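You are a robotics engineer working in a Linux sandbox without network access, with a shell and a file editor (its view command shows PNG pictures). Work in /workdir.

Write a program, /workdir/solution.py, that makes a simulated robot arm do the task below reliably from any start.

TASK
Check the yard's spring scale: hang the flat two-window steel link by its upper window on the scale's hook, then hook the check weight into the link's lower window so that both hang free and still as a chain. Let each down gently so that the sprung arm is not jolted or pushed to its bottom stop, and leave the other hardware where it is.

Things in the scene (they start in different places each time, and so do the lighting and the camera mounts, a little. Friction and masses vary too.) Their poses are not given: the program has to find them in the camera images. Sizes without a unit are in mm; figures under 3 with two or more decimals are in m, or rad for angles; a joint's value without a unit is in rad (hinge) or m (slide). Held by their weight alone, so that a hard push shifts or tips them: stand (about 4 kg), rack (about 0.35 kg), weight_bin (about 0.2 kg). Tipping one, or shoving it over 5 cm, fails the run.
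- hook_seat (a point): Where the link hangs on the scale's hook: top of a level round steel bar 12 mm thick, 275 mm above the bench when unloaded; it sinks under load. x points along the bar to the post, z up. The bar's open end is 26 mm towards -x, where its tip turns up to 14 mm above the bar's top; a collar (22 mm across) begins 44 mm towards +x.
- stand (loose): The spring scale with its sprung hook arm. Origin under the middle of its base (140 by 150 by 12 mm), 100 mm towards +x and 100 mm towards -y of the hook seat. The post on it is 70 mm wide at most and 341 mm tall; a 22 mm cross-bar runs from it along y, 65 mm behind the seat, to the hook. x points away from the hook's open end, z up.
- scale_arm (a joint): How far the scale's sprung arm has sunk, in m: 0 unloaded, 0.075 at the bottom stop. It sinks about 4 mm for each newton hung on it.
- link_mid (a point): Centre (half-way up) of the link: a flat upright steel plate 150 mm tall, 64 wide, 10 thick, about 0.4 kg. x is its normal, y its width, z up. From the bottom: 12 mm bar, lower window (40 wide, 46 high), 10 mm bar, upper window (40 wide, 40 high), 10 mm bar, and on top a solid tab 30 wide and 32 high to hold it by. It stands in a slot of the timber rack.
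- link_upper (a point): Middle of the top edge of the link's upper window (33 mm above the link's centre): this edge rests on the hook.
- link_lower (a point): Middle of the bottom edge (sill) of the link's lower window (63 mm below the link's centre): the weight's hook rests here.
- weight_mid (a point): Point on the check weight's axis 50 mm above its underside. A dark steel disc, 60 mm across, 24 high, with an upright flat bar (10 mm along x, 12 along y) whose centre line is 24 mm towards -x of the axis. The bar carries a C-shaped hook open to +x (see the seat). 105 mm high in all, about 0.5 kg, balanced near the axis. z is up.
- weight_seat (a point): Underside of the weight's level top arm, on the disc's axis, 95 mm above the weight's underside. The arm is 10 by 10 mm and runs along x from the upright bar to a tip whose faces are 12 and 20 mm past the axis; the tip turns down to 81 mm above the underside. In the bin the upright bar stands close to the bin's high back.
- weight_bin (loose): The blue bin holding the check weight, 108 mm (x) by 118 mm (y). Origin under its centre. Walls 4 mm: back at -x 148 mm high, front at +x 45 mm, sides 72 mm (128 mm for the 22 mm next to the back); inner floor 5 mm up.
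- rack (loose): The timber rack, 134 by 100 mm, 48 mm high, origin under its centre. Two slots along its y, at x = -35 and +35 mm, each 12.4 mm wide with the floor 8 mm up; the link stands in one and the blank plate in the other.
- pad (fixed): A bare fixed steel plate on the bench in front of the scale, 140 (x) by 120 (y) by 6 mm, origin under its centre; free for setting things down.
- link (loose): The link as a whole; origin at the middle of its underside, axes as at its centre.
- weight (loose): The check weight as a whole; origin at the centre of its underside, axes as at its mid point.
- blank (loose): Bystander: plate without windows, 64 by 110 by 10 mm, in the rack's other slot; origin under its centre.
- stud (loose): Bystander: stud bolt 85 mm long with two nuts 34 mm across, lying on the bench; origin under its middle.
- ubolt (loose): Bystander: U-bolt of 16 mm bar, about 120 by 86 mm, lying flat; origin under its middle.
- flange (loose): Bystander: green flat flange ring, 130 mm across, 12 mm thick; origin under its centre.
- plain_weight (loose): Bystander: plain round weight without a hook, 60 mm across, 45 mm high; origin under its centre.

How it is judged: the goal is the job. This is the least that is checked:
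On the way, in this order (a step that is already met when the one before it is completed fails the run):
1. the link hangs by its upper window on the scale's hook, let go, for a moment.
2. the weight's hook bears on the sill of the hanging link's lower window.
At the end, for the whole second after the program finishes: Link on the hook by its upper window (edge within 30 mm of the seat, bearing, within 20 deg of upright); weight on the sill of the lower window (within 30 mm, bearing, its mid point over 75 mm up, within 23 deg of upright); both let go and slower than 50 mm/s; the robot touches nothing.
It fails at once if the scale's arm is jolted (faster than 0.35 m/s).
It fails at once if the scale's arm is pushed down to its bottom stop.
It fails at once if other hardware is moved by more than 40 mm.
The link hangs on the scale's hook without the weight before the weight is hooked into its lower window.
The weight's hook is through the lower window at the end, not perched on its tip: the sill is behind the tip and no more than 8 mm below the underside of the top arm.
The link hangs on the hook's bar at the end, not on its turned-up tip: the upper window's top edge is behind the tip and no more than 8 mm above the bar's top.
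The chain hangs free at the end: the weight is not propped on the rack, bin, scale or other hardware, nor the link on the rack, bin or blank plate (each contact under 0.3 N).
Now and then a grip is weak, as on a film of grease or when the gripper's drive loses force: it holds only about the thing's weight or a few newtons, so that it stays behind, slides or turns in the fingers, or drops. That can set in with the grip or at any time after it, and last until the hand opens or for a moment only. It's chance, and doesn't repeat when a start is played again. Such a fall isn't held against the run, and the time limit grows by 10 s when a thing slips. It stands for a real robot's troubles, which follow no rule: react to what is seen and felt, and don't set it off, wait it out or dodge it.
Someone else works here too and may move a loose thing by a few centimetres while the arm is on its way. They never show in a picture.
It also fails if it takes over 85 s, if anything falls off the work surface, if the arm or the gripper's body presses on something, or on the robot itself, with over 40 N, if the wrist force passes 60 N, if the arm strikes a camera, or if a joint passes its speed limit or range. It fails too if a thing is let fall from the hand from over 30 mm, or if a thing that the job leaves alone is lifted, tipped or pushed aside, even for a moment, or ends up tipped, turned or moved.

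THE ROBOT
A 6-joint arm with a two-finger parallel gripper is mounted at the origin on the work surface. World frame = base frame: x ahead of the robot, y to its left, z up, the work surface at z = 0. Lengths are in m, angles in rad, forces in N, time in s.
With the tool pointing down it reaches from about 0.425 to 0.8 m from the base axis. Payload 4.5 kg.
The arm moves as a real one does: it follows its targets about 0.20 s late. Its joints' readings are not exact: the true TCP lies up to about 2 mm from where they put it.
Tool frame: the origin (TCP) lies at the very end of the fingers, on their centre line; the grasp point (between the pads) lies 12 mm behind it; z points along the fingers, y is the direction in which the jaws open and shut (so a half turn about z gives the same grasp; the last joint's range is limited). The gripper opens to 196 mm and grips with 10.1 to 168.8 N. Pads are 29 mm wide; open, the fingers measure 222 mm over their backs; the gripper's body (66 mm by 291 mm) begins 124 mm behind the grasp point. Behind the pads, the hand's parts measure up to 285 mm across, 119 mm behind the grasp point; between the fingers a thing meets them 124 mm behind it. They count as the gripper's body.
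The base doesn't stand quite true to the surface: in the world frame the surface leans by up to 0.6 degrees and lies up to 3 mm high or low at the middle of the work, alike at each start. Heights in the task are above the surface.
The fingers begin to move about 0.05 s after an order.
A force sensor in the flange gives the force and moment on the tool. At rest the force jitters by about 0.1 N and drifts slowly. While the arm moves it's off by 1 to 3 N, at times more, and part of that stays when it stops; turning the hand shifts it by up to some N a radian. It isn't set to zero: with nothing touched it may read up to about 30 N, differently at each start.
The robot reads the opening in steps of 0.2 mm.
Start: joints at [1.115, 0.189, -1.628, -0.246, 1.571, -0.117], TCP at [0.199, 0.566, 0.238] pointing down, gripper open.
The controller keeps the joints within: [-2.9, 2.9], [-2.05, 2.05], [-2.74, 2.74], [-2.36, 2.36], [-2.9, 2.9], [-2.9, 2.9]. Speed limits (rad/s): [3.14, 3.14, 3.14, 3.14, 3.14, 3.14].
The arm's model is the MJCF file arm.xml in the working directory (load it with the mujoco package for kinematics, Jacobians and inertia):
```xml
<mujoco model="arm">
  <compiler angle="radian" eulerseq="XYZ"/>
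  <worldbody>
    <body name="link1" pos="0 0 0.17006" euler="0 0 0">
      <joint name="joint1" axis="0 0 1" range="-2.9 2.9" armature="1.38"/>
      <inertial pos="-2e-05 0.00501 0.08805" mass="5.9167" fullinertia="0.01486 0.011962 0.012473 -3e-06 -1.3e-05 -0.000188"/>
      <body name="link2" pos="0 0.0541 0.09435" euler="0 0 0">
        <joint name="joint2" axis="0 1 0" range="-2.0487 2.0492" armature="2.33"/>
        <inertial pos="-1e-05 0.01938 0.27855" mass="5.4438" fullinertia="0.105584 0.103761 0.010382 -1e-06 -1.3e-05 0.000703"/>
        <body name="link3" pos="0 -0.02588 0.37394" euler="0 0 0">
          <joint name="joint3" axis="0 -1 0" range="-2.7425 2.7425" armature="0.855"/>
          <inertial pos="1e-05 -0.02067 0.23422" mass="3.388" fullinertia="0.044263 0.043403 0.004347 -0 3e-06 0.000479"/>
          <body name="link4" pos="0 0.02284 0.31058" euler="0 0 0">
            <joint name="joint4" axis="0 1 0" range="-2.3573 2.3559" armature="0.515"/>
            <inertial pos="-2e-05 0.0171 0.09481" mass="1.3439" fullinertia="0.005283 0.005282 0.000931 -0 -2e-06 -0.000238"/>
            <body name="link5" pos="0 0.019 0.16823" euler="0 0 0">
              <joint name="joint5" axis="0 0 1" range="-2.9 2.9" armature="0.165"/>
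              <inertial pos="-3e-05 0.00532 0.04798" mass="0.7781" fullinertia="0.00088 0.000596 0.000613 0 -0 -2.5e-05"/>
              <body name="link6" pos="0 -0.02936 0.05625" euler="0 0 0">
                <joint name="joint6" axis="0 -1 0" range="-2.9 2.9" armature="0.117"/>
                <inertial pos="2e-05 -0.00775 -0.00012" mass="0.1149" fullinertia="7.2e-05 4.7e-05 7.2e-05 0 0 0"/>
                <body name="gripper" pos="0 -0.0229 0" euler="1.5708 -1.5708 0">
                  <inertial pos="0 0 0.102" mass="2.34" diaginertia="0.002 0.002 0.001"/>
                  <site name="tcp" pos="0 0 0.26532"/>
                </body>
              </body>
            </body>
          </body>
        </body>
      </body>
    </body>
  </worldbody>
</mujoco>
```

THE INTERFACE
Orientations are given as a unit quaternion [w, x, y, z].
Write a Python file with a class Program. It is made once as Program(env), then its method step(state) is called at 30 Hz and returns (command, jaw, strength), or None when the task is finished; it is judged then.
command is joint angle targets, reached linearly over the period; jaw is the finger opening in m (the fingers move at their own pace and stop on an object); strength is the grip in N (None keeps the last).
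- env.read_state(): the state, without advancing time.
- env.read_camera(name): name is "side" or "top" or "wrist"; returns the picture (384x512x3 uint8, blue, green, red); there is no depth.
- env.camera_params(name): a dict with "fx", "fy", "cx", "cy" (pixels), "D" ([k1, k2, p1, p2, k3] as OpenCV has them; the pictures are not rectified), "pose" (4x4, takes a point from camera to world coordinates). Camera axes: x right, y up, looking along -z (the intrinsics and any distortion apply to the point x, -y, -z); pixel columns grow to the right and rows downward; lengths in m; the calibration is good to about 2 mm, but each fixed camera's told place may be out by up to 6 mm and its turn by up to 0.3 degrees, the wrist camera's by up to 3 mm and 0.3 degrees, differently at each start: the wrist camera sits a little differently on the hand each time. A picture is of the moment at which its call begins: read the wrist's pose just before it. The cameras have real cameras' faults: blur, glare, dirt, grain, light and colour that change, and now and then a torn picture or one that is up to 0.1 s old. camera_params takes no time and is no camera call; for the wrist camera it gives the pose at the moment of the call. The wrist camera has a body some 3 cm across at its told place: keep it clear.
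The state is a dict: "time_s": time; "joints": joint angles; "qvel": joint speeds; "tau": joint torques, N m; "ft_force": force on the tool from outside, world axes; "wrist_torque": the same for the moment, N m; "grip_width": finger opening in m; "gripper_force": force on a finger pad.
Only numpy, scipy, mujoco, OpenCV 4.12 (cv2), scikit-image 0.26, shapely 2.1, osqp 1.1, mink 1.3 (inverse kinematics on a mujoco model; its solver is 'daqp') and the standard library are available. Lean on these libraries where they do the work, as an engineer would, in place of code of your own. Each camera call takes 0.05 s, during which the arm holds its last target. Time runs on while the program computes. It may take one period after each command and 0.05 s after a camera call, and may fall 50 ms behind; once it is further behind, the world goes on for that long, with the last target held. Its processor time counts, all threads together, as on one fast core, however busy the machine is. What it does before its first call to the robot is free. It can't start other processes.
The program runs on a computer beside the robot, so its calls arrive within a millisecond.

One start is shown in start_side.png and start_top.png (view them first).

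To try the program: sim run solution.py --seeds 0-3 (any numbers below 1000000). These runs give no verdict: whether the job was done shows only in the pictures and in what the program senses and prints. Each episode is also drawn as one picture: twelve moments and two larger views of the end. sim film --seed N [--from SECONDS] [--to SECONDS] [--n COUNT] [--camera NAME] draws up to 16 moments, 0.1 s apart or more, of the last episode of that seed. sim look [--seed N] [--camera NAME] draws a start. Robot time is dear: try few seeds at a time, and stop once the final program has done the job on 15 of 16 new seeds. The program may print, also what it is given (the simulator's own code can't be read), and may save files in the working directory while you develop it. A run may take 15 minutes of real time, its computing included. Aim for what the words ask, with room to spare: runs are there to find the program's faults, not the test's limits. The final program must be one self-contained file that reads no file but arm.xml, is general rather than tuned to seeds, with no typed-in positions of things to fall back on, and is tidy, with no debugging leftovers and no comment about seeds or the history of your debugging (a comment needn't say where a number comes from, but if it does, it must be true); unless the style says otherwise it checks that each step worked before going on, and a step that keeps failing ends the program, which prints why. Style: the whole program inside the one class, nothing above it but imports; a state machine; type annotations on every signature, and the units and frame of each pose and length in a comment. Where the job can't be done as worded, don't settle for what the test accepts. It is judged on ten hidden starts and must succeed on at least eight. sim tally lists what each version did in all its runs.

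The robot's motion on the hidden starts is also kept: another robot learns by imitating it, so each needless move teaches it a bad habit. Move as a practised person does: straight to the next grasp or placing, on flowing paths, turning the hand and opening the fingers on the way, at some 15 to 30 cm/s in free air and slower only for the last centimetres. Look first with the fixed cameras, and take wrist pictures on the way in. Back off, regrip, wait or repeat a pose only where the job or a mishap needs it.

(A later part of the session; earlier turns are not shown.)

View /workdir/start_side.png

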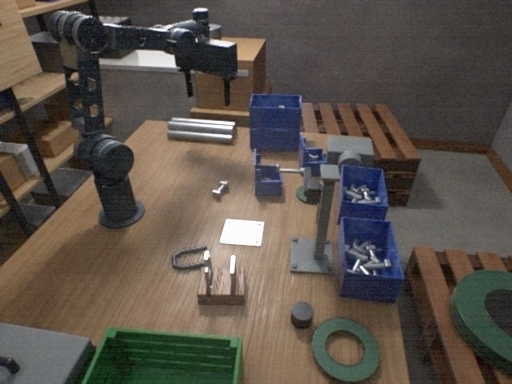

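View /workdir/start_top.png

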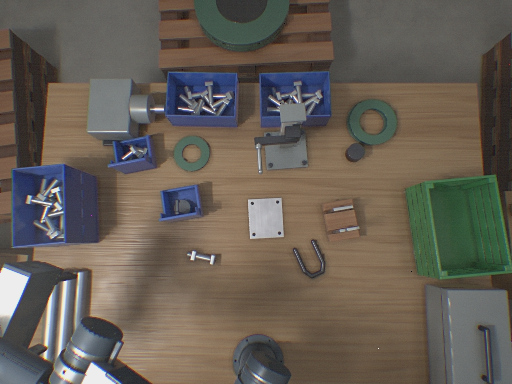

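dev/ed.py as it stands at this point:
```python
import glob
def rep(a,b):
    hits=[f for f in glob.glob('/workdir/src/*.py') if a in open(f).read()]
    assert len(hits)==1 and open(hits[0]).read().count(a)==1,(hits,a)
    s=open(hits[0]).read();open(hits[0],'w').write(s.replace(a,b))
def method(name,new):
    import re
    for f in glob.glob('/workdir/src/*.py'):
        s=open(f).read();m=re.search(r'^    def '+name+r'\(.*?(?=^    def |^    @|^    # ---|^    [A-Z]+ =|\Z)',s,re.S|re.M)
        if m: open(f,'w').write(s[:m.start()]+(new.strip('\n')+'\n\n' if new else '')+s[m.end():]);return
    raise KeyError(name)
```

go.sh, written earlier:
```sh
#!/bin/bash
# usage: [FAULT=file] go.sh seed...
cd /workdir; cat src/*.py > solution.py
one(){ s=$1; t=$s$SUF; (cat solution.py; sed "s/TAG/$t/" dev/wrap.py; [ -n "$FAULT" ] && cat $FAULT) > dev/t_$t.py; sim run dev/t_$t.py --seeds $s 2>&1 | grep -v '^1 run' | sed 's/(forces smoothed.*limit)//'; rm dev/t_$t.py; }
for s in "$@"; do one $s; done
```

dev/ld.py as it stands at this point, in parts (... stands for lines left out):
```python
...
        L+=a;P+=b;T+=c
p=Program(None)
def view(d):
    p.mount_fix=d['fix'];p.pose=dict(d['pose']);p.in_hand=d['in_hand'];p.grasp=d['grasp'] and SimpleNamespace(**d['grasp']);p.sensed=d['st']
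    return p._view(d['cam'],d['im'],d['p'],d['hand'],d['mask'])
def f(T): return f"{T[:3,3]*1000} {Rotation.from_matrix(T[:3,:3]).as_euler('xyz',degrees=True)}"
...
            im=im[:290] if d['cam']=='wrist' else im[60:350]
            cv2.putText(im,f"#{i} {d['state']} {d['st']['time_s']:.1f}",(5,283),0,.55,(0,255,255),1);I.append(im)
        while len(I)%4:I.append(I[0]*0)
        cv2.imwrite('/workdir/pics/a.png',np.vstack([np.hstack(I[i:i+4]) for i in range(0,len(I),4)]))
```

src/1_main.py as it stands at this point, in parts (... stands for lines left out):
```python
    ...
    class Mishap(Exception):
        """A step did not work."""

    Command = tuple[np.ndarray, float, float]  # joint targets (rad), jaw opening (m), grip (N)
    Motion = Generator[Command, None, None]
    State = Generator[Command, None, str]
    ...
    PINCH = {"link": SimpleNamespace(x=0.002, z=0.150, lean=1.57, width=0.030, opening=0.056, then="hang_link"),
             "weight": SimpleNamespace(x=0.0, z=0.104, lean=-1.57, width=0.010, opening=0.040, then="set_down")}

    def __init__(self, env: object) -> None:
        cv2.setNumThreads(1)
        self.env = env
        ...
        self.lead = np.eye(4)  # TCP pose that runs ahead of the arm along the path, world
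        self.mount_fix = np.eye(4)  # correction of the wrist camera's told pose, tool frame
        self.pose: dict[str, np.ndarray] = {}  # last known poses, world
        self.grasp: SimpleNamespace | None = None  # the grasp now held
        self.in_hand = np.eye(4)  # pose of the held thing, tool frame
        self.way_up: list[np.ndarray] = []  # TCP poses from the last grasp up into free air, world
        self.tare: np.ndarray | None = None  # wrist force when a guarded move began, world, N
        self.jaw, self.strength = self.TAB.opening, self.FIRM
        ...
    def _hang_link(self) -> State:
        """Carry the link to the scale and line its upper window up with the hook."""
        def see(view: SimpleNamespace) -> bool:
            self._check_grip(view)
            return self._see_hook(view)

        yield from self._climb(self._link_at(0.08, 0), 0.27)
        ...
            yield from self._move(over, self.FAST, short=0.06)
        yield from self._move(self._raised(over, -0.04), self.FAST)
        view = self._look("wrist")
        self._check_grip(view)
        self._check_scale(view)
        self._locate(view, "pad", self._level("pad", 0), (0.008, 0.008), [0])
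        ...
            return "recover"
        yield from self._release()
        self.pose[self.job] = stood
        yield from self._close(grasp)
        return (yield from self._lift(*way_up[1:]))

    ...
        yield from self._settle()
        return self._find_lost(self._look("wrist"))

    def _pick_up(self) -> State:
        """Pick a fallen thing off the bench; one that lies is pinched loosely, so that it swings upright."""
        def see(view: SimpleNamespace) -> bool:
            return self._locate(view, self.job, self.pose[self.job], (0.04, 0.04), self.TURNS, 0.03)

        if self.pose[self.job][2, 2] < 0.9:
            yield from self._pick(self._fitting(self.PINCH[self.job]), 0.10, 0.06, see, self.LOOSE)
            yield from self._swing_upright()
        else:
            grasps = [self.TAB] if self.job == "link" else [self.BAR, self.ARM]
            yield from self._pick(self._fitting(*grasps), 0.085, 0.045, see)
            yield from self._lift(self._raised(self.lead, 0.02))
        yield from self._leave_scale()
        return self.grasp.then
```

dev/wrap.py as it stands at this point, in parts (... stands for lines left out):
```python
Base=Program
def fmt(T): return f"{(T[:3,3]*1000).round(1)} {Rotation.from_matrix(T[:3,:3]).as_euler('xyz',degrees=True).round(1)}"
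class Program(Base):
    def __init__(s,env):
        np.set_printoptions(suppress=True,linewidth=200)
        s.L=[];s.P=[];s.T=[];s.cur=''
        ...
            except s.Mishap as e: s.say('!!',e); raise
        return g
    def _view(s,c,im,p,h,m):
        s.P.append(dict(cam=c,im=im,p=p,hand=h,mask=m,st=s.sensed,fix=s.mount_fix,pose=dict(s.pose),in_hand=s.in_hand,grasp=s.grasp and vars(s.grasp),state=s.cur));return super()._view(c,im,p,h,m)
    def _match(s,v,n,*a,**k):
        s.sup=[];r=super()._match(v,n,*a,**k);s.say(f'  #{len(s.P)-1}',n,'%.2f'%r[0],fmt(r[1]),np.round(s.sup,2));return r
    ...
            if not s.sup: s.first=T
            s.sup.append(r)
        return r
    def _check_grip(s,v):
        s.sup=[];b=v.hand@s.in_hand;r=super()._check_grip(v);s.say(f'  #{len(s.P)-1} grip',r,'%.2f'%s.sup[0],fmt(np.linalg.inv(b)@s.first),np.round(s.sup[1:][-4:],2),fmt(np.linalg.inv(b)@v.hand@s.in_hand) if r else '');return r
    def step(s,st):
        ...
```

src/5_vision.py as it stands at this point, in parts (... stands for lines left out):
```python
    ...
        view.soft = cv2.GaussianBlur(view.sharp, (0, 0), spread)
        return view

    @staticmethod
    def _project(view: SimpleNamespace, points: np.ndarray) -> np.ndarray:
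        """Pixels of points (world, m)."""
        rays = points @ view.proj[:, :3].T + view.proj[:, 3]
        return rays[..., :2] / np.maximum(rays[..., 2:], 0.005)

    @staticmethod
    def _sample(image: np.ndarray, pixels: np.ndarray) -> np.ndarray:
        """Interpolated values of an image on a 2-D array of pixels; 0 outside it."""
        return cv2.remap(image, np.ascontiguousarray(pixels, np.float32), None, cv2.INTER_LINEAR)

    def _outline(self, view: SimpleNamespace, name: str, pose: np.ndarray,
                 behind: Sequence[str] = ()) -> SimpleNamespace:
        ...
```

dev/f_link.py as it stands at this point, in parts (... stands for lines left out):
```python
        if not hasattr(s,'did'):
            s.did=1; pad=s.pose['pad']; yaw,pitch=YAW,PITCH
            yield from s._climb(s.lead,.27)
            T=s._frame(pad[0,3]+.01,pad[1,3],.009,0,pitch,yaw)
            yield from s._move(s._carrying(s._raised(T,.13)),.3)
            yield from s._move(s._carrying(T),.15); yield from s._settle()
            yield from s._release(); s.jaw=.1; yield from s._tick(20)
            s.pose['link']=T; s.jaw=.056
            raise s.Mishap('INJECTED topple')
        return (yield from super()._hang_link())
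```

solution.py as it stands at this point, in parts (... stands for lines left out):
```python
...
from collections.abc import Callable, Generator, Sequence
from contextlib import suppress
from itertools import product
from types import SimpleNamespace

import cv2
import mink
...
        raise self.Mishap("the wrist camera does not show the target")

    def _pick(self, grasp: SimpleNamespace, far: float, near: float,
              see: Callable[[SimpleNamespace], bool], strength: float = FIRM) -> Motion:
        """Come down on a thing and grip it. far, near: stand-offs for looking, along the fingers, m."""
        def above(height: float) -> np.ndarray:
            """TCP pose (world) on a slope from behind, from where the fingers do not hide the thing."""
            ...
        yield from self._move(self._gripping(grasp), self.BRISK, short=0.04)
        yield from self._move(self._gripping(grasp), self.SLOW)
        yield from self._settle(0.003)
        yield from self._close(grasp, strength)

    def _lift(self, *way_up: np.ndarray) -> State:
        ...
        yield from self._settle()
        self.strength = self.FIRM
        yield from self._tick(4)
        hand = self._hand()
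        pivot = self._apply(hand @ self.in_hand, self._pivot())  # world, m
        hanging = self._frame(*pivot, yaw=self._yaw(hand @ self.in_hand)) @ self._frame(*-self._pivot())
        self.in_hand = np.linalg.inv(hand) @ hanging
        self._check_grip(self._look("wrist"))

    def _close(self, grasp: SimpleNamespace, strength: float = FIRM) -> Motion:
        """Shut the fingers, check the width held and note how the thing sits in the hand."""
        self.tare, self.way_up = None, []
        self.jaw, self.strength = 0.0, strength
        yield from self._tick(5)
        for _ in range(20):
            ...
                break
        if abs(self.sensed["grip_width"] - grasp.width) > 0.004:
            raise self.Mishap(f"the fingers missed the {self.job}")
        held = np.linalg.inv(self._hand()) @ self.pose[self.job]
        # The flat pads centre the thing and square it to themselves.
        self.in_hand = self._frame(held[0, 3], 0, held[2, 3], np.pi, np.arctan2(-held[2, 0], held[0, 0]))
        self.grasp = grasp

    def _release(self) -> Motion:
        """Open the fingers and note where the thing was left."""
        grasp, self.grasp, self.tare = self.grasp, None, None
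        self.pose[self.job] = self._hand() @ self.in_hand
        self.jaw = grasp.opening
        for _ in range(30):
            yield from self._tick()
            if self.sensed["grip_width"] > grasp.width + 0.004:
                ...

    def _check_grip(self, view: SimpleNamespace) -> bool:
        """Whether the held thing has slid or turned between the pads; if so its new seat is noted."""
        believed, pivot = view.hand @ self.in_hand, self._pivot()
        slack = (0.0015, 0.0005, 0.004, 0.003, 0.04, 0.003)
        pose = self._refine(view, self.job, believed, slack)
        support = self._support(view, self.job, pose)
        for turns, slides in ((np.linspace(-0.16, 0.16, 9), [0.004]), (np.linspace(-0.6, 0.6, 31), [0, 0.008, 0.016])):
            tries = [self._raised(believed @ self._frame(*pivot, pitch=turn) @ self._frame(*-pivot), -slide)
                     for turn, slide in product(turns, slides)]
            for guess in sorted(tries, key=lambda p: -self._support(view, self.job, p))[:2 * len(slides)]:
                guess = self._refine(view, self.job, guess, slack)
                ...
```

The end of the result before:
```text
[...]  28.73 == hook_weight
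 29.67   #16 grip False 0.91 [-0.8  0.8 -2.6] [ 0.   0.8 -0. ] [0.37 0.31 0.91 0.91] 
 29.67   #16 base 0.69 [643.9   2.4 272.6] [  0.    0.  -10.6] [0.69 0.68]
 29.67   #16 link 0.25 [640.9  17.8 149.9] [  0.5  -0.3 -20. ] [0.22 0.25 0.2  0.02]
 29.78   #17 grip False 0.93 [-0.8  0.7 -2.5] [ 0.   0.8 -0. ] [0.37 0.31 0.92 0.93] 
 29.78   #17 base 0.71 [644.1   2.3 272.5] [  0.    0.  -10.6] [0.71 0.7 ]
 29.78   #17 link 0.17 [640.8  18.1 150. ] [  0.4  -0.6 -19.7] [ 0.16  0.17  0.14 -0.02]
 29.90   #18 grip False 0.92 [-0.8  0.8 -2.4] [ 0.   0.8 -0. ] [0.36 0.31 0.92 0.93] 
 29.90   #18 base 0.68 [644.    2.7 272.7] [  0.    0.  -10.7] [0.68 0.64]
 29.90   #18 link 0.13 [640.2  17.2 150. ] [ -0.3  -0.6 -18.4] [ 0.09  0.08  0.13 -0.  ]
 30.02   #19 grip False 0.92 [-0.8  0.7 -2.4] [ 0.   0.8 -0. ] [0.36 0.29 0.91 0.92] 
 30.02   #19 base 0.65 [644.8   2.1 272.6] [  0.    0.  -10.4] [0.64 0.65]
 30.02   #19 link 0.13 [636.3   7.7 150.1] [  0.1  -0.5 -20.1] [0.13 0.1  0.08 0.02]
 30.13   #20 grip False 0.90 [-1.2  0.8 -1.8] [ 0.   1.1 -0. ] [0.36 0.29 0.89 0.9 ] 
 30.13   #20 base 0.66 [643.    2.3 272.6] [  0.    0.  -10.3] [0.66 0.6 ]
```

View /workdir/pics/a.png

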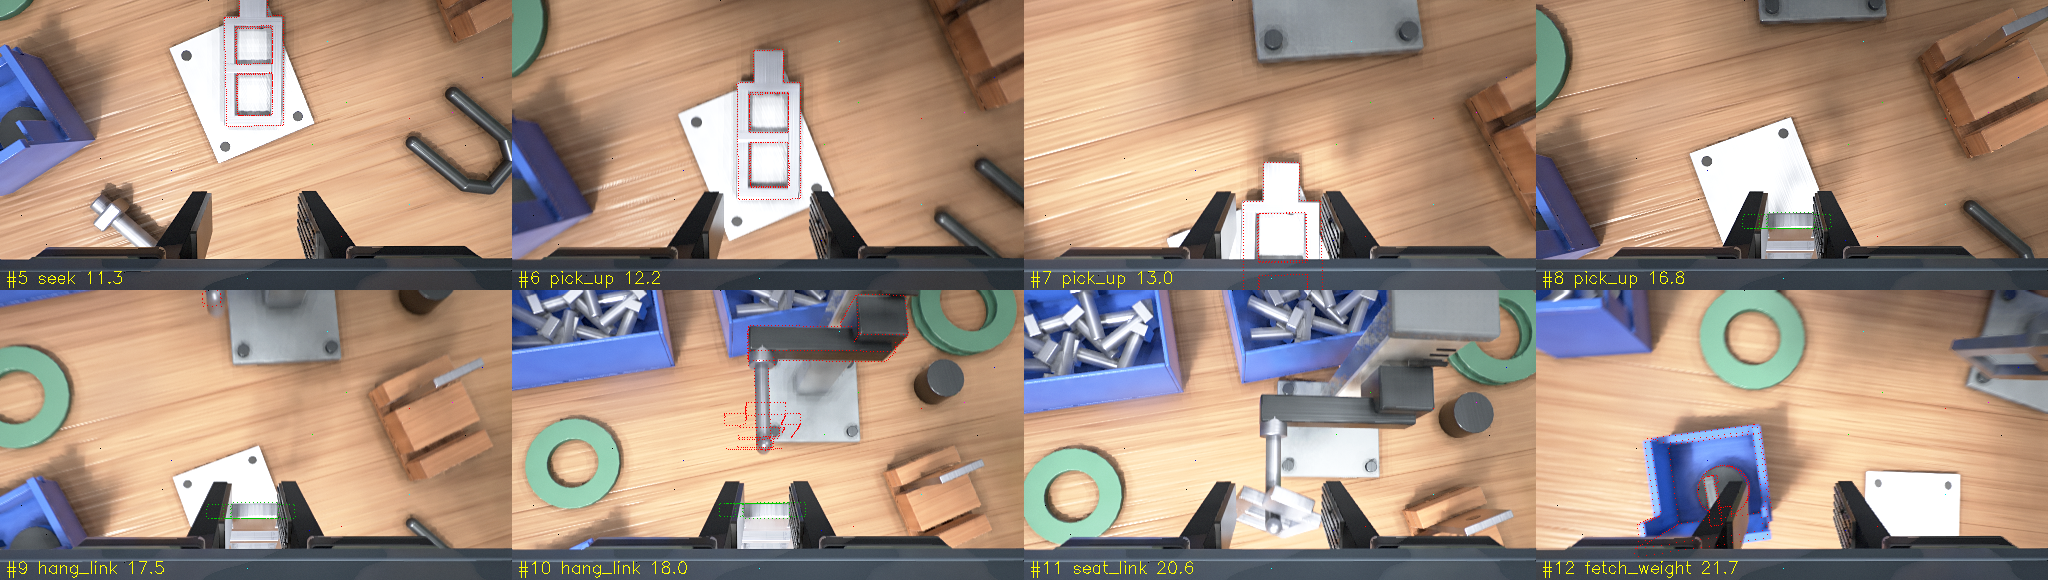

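```bash
cd /workdir; cat > dev/t5.py <<'E'
from ld import *
P=load('10a')[1];I=[]
for i in(8,9,10):
    d=P[i];v=view(d);p.job='link';p.in_hand=P[8]['in_hand'];b=v.hand@p.in_hand;pv=p._pivot();print(i,f(p.in_hand),pv*1000,f(v.hand));R=[]
    for t in np.arange(-.3,.8,.03):
      r=[]
      for dx in(-.006,-.003,0,.003,.006):
        g=p._refine(v,'link',b@p._frame(*pv,pitch=t)@p._frame(*-pv)@p._frame(dx),(.0015,.0005,.004,.003,.04,.003));l=p._outline(v,'link',g);r.append((p._support(v,'link',g),float(p._sample(v.clear,l.pixels[None])[0]@l.length),g))
      s,n,g=max(r,key=lambda a:a[0]);R.append(((s-.3)*n,g));print('  %.2f %.2f %d'%(t,s,n),f(np.linalg.inv(b)@g)) if i==9 else 0
    g=max(R,key=lambda a:a[0])[1];print('best',f(np.linalg.inv(b)@g));im=cv2.resize(d['im'],None,fx=4,fy=4);a=im[700:1100,750:1300].copy();draw(im,v,'link',g,4);I.append(np.vstack([a,im[700:1100,750:1300]]))
cv2.imwrite('pics/a.png',np.hstack(I))
E
python dev/t5.py; python dev/ld.py 10a tr 14 17 | sed -n '1~5p'
```

View /workdir/pics/a.png

```text
8 [-43.7 -12.  133. ] [-175.3  -17.8    0. ] [ -0.2   0.  148.3] [455.8  11.4 181.4] [175.1 -17.8 -14.2]
best [-5.5 -0.  -1.2] [0.  0.4 0. ]
9 [-43.7 -12.  133. ] [-175.3  -17.8    0. ] [ -0.2   0.  148.3] [489.2  13.9 260.8] [175.1 -18.2 -13.8]
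  -0.30 0.16 161 [41.3  0.3  5.1] [ -0.  -17.9  -0. ]
  -0.27 0.16 114 [34.6  0.   3.6] [ -0.  -15.2  -0. ]
  -0.24 0.17 112 [33.9 -0.   3.6] [  0.  -14.9   0. ]
  -0.21 0.13 104 [27.8 -0.   3.1] [  0.  -12.5   0. ]
  -0.18 0.15 86 [20.8  0.   1. ] [ 0.  -9.8  0. ]
  -0.15 0.16 84 [16.4  0.   0.2] [ 0.  -8.1  0. ]
  -0.12 0.17 84 [12.   0.  -0.4] [ 0.  -6.4  0. ]
  -0.09 0.18 82 [ 7.5  0.  -0.9] [ 0.  -4.7  0. ]
  -0.06 0.83 76 [-5.7  0.   0.9] [0.  0.3 0. ]
  -0.03 0.83 76 [-5.9 -0.  -0.8] [0.  0.4 0. ]
  -0.00 0.84 77 [-6.   0.  -1.4] [0.  0.4 0. ]
  0.03 0.84 77 [-6.  -0.  -1.6] [0.  0.4 0. ]
  0.06 0.79 76 [-11.5  -0.   -1.3] [0.  2.6 0. ]
  0.09 0.78 76 [-11.6   0.   -0.8] [0.  2.6 0. ]
  0.12 0.42 78 [-12.7  -0.    1.5] [0.  4.4 0. ]
  0.15 0.39 50 [-27.7   0.    1.4] [0.  8.8 0. ]
  0.18 0.30 80 [-18.4   0.    2.6] [-0.  9.  0.]
  0.21 0.22 28 [-37.4  -0.    4. ] [ 0.  12.6  0. ]
  0.24 0.27 44 [-36.2  -0.    4.1] [ 0.  15.9  0. ]
  0.27 0.25 43 [-36.8  -0.    4.5] [ 0.  16.1  0. ]
  0.30 0.27 49 [-37.3   0.    8.2] [ 0.  16.4  0. ]
  0.33 0.26 48 [-37.4   0.    9.7] [ 0.  16.5  0. ]
  0.36 0.14 18 [-55.1  -0.   10.8] [ 0.  19.7  0. ]
  0.39 0.16 40 [-54.3  -0.    9. ] [ 0.  23.2  0. ]
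  0.42 0.13 36 [-54.8   0.   10.2] [-0.  23.4  0. ]
  0.45 0.14 29 [-64.8   0.   14.9] [ 0.  27.5  0. ]
  0.48 0.13 17 [-70.4   0.   19.6] [ 0. 26.  0.]
  0.51 0.13 17 [-74.    0.   22.2] [ 0.  27.6  0. ]
  0.54 0.13 17 [-77.6   0.   24.8] [ 0.  29.1  0. ]
  0.57 0.13 17 [-81.1   0.   27.3] [-0.  30.7  0. ]
  0.60 0.12 17 [-84.7   0.   29.8] [-0.  32.4  0. ]
  0.63 0.12 17 [-88.3   0.   32.2] [-0.  34.1  0. ]
  0.66 0.12 17 [-93.1  -0.   37.9] [-0.  36.3 -0. ]
  0.69 0.11 17 [-96.5  -0.   40.5] [-0.  37.9 -0. ]
  0.72 0.11 17 [-99.4   0.   39.5] [ 0.  39.6  0. ]
  0.75 0.11 18 [-104.4   -0.    40.8] [ 0.  42.2  0. ]
  0.78 0.11 18 [-106.9   -0.    44.6] [-0.  43.6  0. ]
best [-6.  -0.  -1.6] [0.  0.4 0. ]
10 [-43.7 -12.  133. ] [-175.3  -17.8    0. ] [ -0.2   0.  148.3] [571.7  17.6 332. ] [175.  -20.4 -10.3]
best [-5.9 -0.  -1. ] [0.  0.4 0. ]
14.00 pick_up [575.8 -22.1   8.9] [573.9 -21.2  14.7] [4.6 9.8 3.9] [ 19.4  96.2 -25.3] 55.9 0.0
14.17 pick_up [575.8 -22.1   8.9] [575.4 -21.8  10.2] [ 0.1 12.8 10.1] [139.4 155.6   6. ] 55.1 2.9
14.33 pick_up [575.8 -22.1   8.9] [576.  -21.7   9.4] [ 2.6 11.2  8.4] [ 43.5  94.5 -26.5] 30.2 10.2
14.50 pick_up [575.7 -22.1  11.2] [576.2 -21.8   9.4] [ 2.2 11.3  9.6] [ 57.   97.3 -21. ] 30.2 10.3
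14.67 pick_up [573.9 -21.5  28.9] [575.5 -22.1  10.3] [4.4 9.5 0.7] [ 38.3 102.8 -28. ] 30.2 10.1
14.83 pick_up [568.8 -20.1  53.1] [574.  -22.   23.5] [4.9 9.5 0.4] [ 41.3  97.9 -21.7] 30.2 10.1
15.00 pick_up [559.8 -17.6  76.2] [570.3 -21.4  45.5] [5.1 9.  0.9] [ 37.2  95.4 -23.7] 30.2 10.1
15.17 pick_up [547.3 -14.   97.4] [562.7 -19.2  68.6] [5.4 8.8 1.6] [ 37.7  97.4 -22.1] 30.1 10.1
15.33 pick_up [531.6  -9.6 116.1] [551.4 -16.   90.4] [4.7 9.1 1.3] [ 37.   99.7 -23. ] 30.1 10.1
15.50 pick_up [513.1  -4.4 131.9] [536.6 -11.8 109.9] [ 5.  10.   1.9] [ 35.  103.7 -23.2] 29.9 10.1
15.67 pick_up [492.3   1.5 144.3] [519.   -6.8 126.7] [4.3 8.8 1.5] [ 37.2 101.7 -23.9] 29.9 10.1
15.83 pick_up [470.2   7.7 153.1] [498.8  -1.1 140.1] [6.7 9.1 0.9] [ 36.7 105.8 -20.7] 29.9 10.1
16.00 pick_up [457.   11.3 162.7] [477.5   4.9 150.1] [4.9 8.7 1.5] [ 35.7 109.4 -22.1] 29.9 10.1
16.17 pick_up [456.   11.5 175.7] [462.1   9.2 159.4] [3.6 8.7 0.1] [ 46.  131.1 -22.9] 29.9 10.1
16.33 pick_up [456.   11.5 181.6] [456.5  10.5 170.2] [5.7 8.9 0.8] [ 35.8 108.5 -21.8] 29.9 10.1
16.50 pick_up [456.   11.5 181.8] [455.7  10.8 178.2] [4.8 9.2 1. ] [ 37.8 111.3 -25.5] 29.9 10.1
16.67 pick_up [456.   11.5 181.8] [455.7  11.2 180.7] [4.4 8.4 0.6] [ 36.6 105.8 -21.1] 29.9 10.1
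16.83 hang_link [456.   11.5 181.9] [455.8  11.4 181.4] [4.1 9.2 0.9] [ 35.4 111.2 -22.2] 29.2 60.0
```

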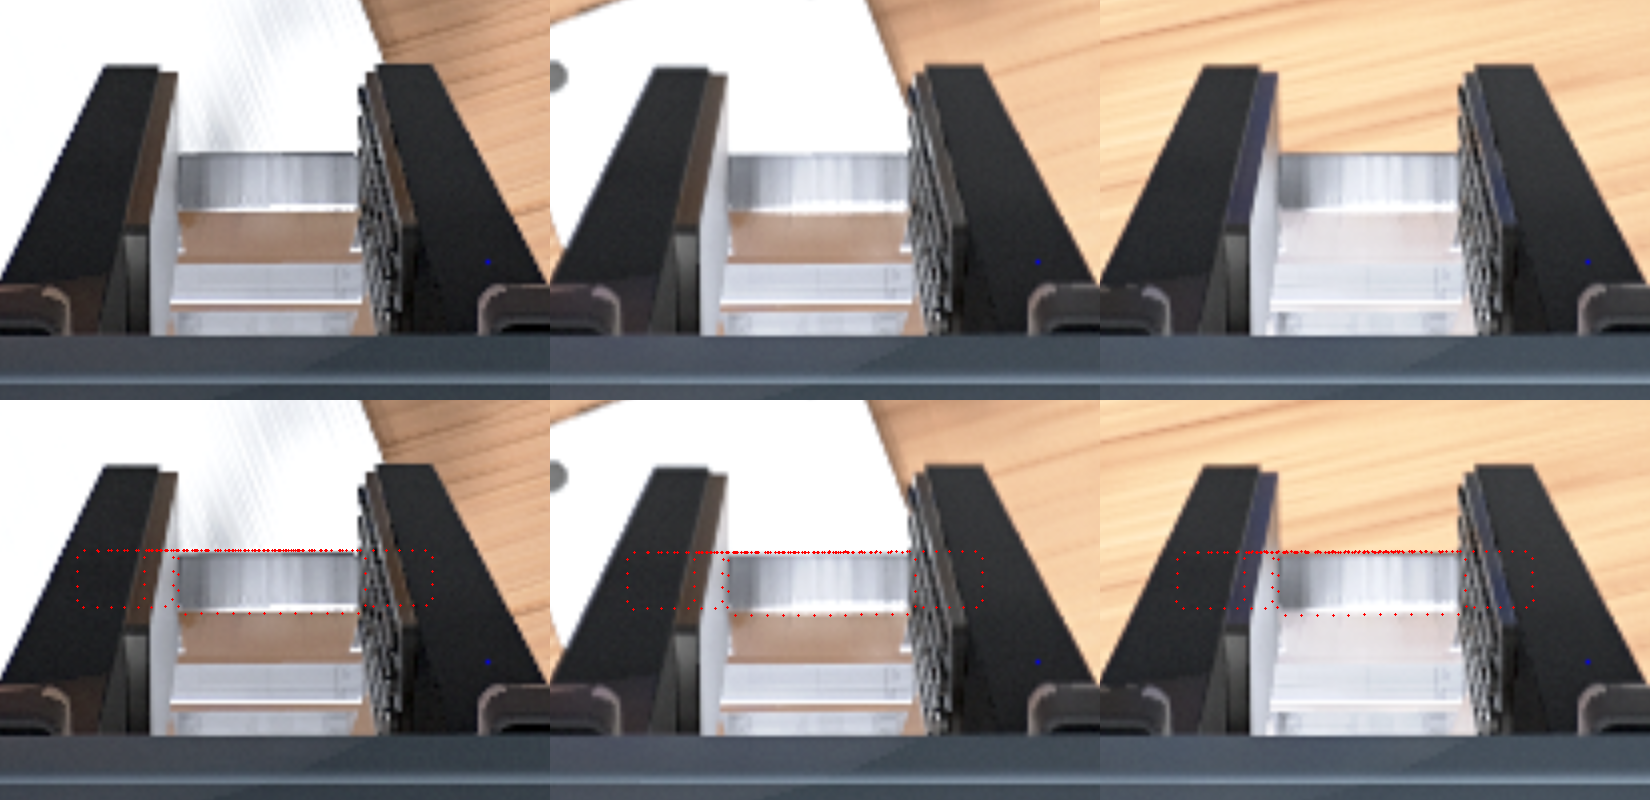

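```bash
cd /workdir/dev; python - <<'E'
from ed import *
rep('''        held = np.linalg.inv(self._hand()) @ self.pose[self.job]
        # The flat pads centre the thing and square it to themselves.
        self.in_hand = self._frame(held[0, 3], 0, held[2, 3], np.pi, np.arctan2(-held[2, 0], held[0, 0]))
        self.grasp = grasp
''','''        self.grasp = grasp
        self._note_held(self.pose[self.job])

    def _note_held(self, pose: np.ndarray) -> None:
        """Note the held thing's pose (world) in the tool frame; the flat pads centre it and square it."""
        held = np.linalg.inv(self._hand()) @ pose
        self.in_hand = self._frame(held[0, 3], 0, held[2, 3], np.pi, np.arctan2(-held[2, 0], held[0, 0]))
''')
rep('''        hand = self._hand()
        pivot = self._apply(hand @ self.in_hand, self._pivot())  # world, m
        hanging = self._frame(*pivot, yaw=self._yaw(hand @ self.in_hand)) @ self._frame(*-self._pivot())
        self.in_hand = np.linalg.inv(hand) @ hanging
        self._check_grip(self._look("wrist"))
''','''        self._note_held(self._swung(-self._pitch(self._hand() @ self.in_hand)))
''')
method('_pivot','''
    def _swung(self, turn: float) -> np.ndarray:
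        """Pose (world) of the held thing, were it turned by `turn` rad about the pads' contact."""
        return self._hand() @ self.in_hand @ self._frame(*self.pivot, pitch=turn) @ self._frame(*-self.pivot)
''')
rep('''        self._note_held(self.pose[self.job])
''','''        self._note_held(self.pose[self.job])
        points = self.shapes["tab" if self.job == "link" else "weight"].points
        x, _, z = self._apply(self.in_hand, points).T  # tool frame, m
        beyond_pads = np.maximum(np.abs(x) - 0.0145, z)
        self.pivot = points[beyond_pads <= max(0.0, beyond_pads.min())].mean(0) * (1, 0, 1)
''')
rep('''        self.way_up: list''','''        self.pivot = np.zeros(3)  # middle of the pads' contact, in the held thing's frame, m
        self.way_up: list''')
rep("believed, pivot = view.hand @ self.in_hand, self._pivot()","believed = view.hand @ self.in_hand")
rep('''[self._raised(believed @ self._frame(*pivot, pitch=turn) @ self._frame(*-pivot), -slide)
                     for turn''','''[self._raised(self._swung(turn), -slide) for turn''')
rep('''    def _check_grip(''','''    def _sight_tilt(self) -> None:
        """Note how far short of upright a pinched link has stopped; the wrist camera sees it only end on."""
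        view = self._look("side")
        fits = [(score, pose) for pose in map(self._swung, np.linspace(-0.7, 0.7, 41))
                for score, _ in self._search(view, "link", pose, (0.012, 0.012), 0.002, [0], 1)]
        self._note_held(max(fits, key=lambda fit: fit[0])[1])

    def _check_grip(''')
rep('''            self._check_grip(view)
            return self._see_hook(view)''','''            if not self.grasp.pinch:
                self._check_grip(view)
            return self._see_hook(view)''')
s=open('../src/1_main.py').read()
a=s.index("    # Grasps:");b=s.index("    def __init__")
s=s[:a]+'''    TAB = Grasp(x=0.0, z=0.125, lean=0.0, width=0.030, opening=0.056, then="hang_link")
    ARM = Grasp(x=0.007, z=0.084, lean=0.17, width=0.010, opening=0.030, then="set_down")
    BAR = Grasp(x=-0.031, z=0.077, lean=0.30, width=0.012, opening=0.030, then="hook_weight")
    PINCH = {"link": TAB._replace(z=0.151, pinch=True), "weight": ARM._replace(x=0.004, z=0.104, pinch=True)}

'''+s[b:]
s=s.replace('''    Command = tuple''','''    class Grasp(NamedTuple):
        """A way to hold a thing, with the jaws closing along its y axis."""

        x: float  # of the TCP, in the thing's frame, m
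        z: float  # of the TCP, in the thing's frame, m
        lean: float  # of the hand towards the thing's -x, rad
        width: float  # between the pads when holding, m
        opening: float  # between the pads when coming and going, m
        then: str  # the state that follows
        pinch: bool = False  # loose at first, so that a toppled thing swings upright

    Command = tuple''')
open('../src/1_main.py','w').write(s)
rep("from types import SimpleNamespace","from types import SimpleNamespace\nfrom typing import Any, NamedTuple")
rep("env: object","env: Any")
for f in('1_main','2_moves'):
    s=open(f'../src/{f}.py').read().replace("grasp: SimpleNamespace","grasp: Grasp").replace("self.grasp: Grasp","self.grasp: Program.Grasp");open(f'../src/{f}.py','w').write(s)
method('_fitting','''
    def _fitting(self, *grasps: Grasp) -> Grasp:
        """One of the grasps, leant as little further as is needed to be within reach and clear of things."""
        for extra, grasp in product((0, 0.15, -0.15, 0.3, -0.3, 0.45), grasps):
            if grasp is self.BAR and extra:
                continue  # the hook and the arm's reach leave this lean no play
            grasp = grasp._replace(lean=grasp.lean + extra)
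            if grasp.pinch:  # the fingers' lowest corner goes 2 mm past the grasp's middle
                grasp = grasp._replace(x=grasp.x + np.sign(grasp.lean) * (0.002 - 0.0145 * abs(np.sin(extra))))
            hand = self._gripping(grasp)
            if min(map(self._clearance, (hand, hand @ self._frame(z=-0.06)))) > 0.01 and self._reachable(hand):
                return grasp
        raise self.Mishap(f"the hand cannot get at the {self.job}")
''')
rep("bool], strength: float = FIRM) -> Motion:\n        \"\"\"Come","bool]) -> Motion:\n        \"\"\"Come")
rep("self._close(grasp, strength)","self._close(grasp)")
rep("grasp: Grasp, strength: float = FIRM)","grasp: Grasp)")
rep("self.jaw, self.strength = 0.0, strength","self.jaw, self.strength = 0.0, self.LOOSE if grasp.pinch else self.FIRM")
method('_pick_up','''
    def _pick_up(self) -> State:
        """Pick a thing off the bench or the pad, whether it stands or has toppled."""
        def see(view: SimpleNamespace) -> bool:
            return self._locate(view, self.job, self.pose[self.job], (0.04, 0.04), self.TURNS)

        pose = self.pose[self.job]
        if self.job == "link" and np.cos(self._yaw(pose) - np.arctan2(pose[1, 3], pose[0, 3])) < -0.6:
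            pose = pose @ self._frame(yaw=np.pi)  # the link's faces are alike; this spares the wrist a half turn
        pitch = self._pitch(pose) if abs(self._pitch(pose)) > 0.12 else 0.0
        self.pose[self.job] = self._frame(*pose[:3, 3], 0, pitch, self._yaw(pose))
        if abs(pitch) < 0.5:
            grasps = [self.TAB] if self.job == "link" else [self.BAR, self.ARM]
            yield from self._pick(self._fitting(*grasps), 0.085, 0.045, see)
            yield from self._lift(self._raised(self.lead, 0.02))
        else:
            yield from self._pick(self._fitting(self.PINCH[self.job]._replace(lean=pitch)), 0.10, 0.06, see)
            yield from self._swing_upright()
        yield from self._leave_scale()
        if self.job == "weight" and np.linalg.norm((self.lead - self.pose["pad"])[:2, 3]) > 0.08:
            yield from self._climb(self.lead, 0.18)
        if self.job == "link" and self.grasp.pinch:
            yield from self._climb(self.lead, 0.3)
            yield from self._move(self._link_at(0.13, self.ENTRY["link"]), self.FAST)
            yield from self._settle(0.003)
            self._sight_tilt()
        return self.grasp.then
''')
open('../src/5_vision.py','a').write('''
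    @staticmethod
    def _pitch(pose: np.ndarray) -> float:
        """Turn of a world pose out of upright about its own y axis, rad."""
        return float(np.arctan2(-pose[2, 0], pose[2, 2]))
''')
s=open('wrap.py').read().replace("vars(s.grasp)","s.grasp._asdict()").replace("state=s.cur)","state=s.cur,pivot=s.pivot,job=s.job)");open('wrap.py','w').write(s)
s=open('ld.py').read().replace("p.sensed=d['st']","p.sensed=d['st'];p.pivot=d.get('pivot');p.job=d.get('job')");open('ld.py','w').write(s)
E
cd ..; cat > dev/f_w.py <<'E'

    def _set_down(s):
        if not hasattr(s,'did'):
            s.did=1; g=np.sign(s.pose['bin'][1,3])
            T=s._frame(.47,.13*g,.036,0,-1.15,1.57*g)
            yield from s._move(s._carrying(s._frame(.45,.1*g,.11,0,0,.3*g)),.3)
            yield from s._move(s._carrying(s._raised(T,.06)),.3)
            yield from s._move(s._carrying(T),.1); yield from s._settle()
            yield from s._release(); s.jaw=.1; yield from s._tick(10)
            yield from s._move(s._raised(s.lead,.1),.2)
            yield from s._move(s._frame(.45,.08*g,.2,np.pi),.2); s.jaw=.056
            raise s.Mishap('INJECTED topple')
        return (yield from super()._set_down())
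E
sed 's/YAW,PITCH/0.4,-0.15/' dev/f_link.py | sed 's/pad\[0,3\]+.01/pad[0,3]+.055/' > /tmp/f.py; FAULT=/tmp/f.py SUF=a dev/go.sh 11; python dev/ld.py 11a log | cut -c1-110 | head -40; python dev/ld.py 11a pics 5 6 7 8 9 10 11 12; cp pics/a.png /tmp/0.png;  FAULT=dev/f_w.py SUF=w dev/go.sh 0; python dev/ld.py 0w log | cut -c1-110 | sed -n '20,60p'; python dev/ld.py 0w pics 10 11 12 13 14 15 16 17;python -c "
import cv2,numpy as np
cv2.imwrite('pics/a.png',np.vstack([cv2.imread(f) for f in('/tmp/0.png','pics/a.png')]))"
```

View /workdir/pics/a.png

```text
seed 11: ran (35.22 s, 0.78 s of it while the program computed)
  peaks : {'wrist_N': 8.61, 'joint_speed': 0.35}
  printed:
    hang_link: INJECTED topple.
    The link and the weight hang still on the scale.
seed 11 drawn, picture: /workdir/pics/film_28_11.png
  0.00 == survey
  0.67 == fetch_link
  3.77   #3 link 0.69 [ 499.3 -264.6    5.7] [-0.2  0.2  1.2] [0.69 0.55 0.35 0.09]
  4.65   #4 link 0.75 [ 499.2 -262.2    5.6] [0.2 0.1 1. ] [0.75 0.55 0.58 0.75]
  6.27 == hang_link
  9.77 !! INJECTED topple
  9.77 == recover
 10.23 == seek
 11.07   #5 link 0.69 [522.8  29.5   7.3] [ -22.2   86.2 -179.3] [0.69 0.49 0.5  0.09]
 11.07 == pick_up
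 11.93   #6 link 0.79 [522.4  29.1   5.5] [ -0.3 -86.5  22.8] [0.79 0.73 0.52 0.79]
 12.75   #7 link 0.83 [522.6  31.1   5.7] [  0.3 -86.5  22.5] [0.83 0.74 0.78 0.81]
 18.03 == hang_link
 18.25   #9 scale 0.61 [630.4  18.7 274.9] [  0.    0.  -12.8] [0.61 0.53 0.41 0.49]
 18.25   #9 hook 0.36 [630.9  18.5 274.9] [  0.    0.  -13.1] [0.34 0.36]
 18.77   #10 scale 0.84 [630.9  18.2 275. ] [  0.    0.  -13.1] [0.84 0.56 0.81 0.84]
 18.77   #10 hook 0.56 [630.4  18.2 274.8] [  0.    0.  -13.5] [0.56 0.56]
 18.77 == seat_link
 21.32   #11 hook 0.40 [630.9  18.2 274.3] [  0.9  -2.3 -14. ] [0.4 0.4]
 21.32   #11 hook 0.70 [630.9  17.6 260.4] [  0.    2.1 -13.5] [0.7 0.7]
 21.32 == fetch_weight
 22.27   #12 bin 0.79 [515.9 263.6   2.3] [ 0.   0.  12.3] [0.78 0.38 0.34 0.79]
 22.27   #12 weight 0.76 [504.3 250.5   6.9] [ 0.   0.  20.7] [0.76 0.63 0.69 0.17]
 23.13   #13 bin 0.81 [516.9 262.4   3.9] [ 0.   0.  11.7] [0.81 0.45 0.39 0.81]
 23.13   #13 weight 0.69 [505.3 250.4   6.7] [ 0.   0.  20.9] [0.69 0.59 0.51 0.07]
 25.25 == set_down
 26.08   #14 grip False 0.95 [-0.1  0.1  0.3] [-0.   0.1 -0. ] [0.02 0.04 0.95 0.94] 
 26.08   #14 base 0.59 [629.6  18.7 274.6] [  0.    0.  -13.1] [0.59 0.59]
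 26.08   #14 pad 0.97 [477.   31.8   0.5] [ 0.   0.  -6.1] [0.97 0.97]
 27.70 == regrip
 28.60   #15 weight 0.76 [509.3  28.7   6.2] [  0.    0.  -13.3] [0.76 0.24 0.23 0.76]
 29.08 == hook_weight
 29.95   #16 grip False 0.86 [-0.4  0.6 -1.9] [-0.1  0.9  0. ] [0.25 0.2  0.86 0.87] 
 29.95   #16 base 0.65 [630.1  18.7 273.1] [  0.    0.  -13.1] [0.65 0.65]
 29.95   #16 link 0.63 [628.6  17.  152. ] [ -2.1   0.1 -14.3] [0.63 0.26 0.36 0.62]
 30.33   #17 grip False 0.90 [-0.5  0.6 -2.1] [-0.1  0.9  0. ] [0.32 0.29 0.9  0.9 ] 
 30.33   #17 base 0.64 [630.4  18.3 273. ] [  0.   0. -13.] [0.61 0.64]
 30.33   #17 link 0.68 [628.3  17.  152. ] [ -1.9   0.2 -14.1] [0.68 0.23 0.26 0.66]
 32.95 == check_chain
 33.42   #18 link 0.24 [626.5  18.9 151.1] [ -1.6   0.8 -14. ] [0.24 0.19]
seed 0: ran (37.55 s, 1.03 s of it while the program computed)
  peaks : {'wrist_N': 6.93, 'joint_speed': 0.72}
  printed:
    set_down: INJECTED topple.
    The link and the weight hang still on the scale.
seed 0 drawn, picture: /workdir/pics/film_29_0.png
 13.04 == set_down
 19.27 !! INJECTED topple
 19.27 == recover
 19.34 == seek
 20.31   #10 weight 0.35 [ 504.5 -219.5    1.8] [   0.2   -1.2 -160.9] [0.29 0.29 0.35 0.08]
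 20.31   #10 weight 0.70 [ 470.2 -108.4   30.7] [-12.  -85.9 -77.2] [0.7  0.53 0.33 0.53]
 20.31 == pick_up
 22.48   #11 weight 0.69 [ 470.3 -108.4   30.3] [  1.7 -86.  -91.6] [0.69 0.69 0.51 0.69]
 23.33   #12 weight 0.74 [ 471.4 -110.    29.3] [ -6.1 -86.  -83.1] [0.74 0.68 0.74 0.74]
 26.68 == set_down
 27.98   #13 grip True -0.11 [-0.1 -0.   0. ] [-0.   0.4  0. ] [-0.12 -0.17  0.36  0.77] [ 18.8   0.3 -10.5] [
 27.98   #13 base 0.37 [652.6  -1.2 275. ] [  0.    0.  -14.1] [0.37 0.21]
 27.98   #13 base 0.37 [652.6  -1.2 275. ] [  0.    0.  -14.1] [0.37 0.37 0.32 0.21]
 27.98   #13 pad 0.74 [490.2  33.5   1.1] [0.  0.  4.2] [0.74 0.74]
 29.97 == regrip
 30.83   #14 weight 0.65 [523.3  35.1   5.3] [  0.    0.  -12.7] [0.65 0.2  0.65]
 31.32 == hook_weight
 32.28   #15 grip False 0.82 [-0.9  0.3 -3.4] [ 0.1  0.8 -0. ] [0.33 0.29 0.81 0.82] 
 32.28   #15 base 0.69 [650.8  -5.  273.4] [  0.    0.  -12.9] [0.69 0.57]
 32.28   #15 link 0.68 [651.7  -6.9 152.3] [  0.3   0.3 -14.1] [0.68 0.32 0.34 0.68]
 32.67   #16 grip False 0.82 [-0.8  0.3 -3.5] [ 0.1  0.8 -0. ] [0.36 0.29 0.81 0.82] 
 32.67   #16 base 0.63 [653.4  -4.6 274. ] [  0.    0.  -13.8] [0.63 0.63]
 32.67   #16 link 0.67 [651.6  -6.9 152.6] [  0.1   0.2 -14.4] [0.67 0.28 0.2  0.64]
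 35.28 == check_chain
 35.75   #17 link 0.25 [651.1  -6.7 154.7] [  0.1   0.3 -14.5] [0.25 0.25]
 35.75   #17 link 0.55 [650.3  -6.2 134.9] [  0.3   0.6 -14.5] [0.55 0.55]
 35.75   #17 weight 0.56 [652.9  -6.1  49.8] [  0.    0.1 -13.3] [0.56 0.24 0.25 0.56]
 35.90   #18 weight 0.55 [653.1  -5.6  49.8] [  0.2   0.1 -14.2] [0.54 0.25 0.14 0.55]
 36.05   #19 weight 0.55 [653.8  -5.4  49.8] [  0.4  -0.  -14.3] [0.55 0.26 0.18 0.55]
 36.20   #20 weight 0.57 [653.8  -5.5  49.9] [  0.3  -0.1 -14.4] [0.57 0.27 0.15 0.57]
```

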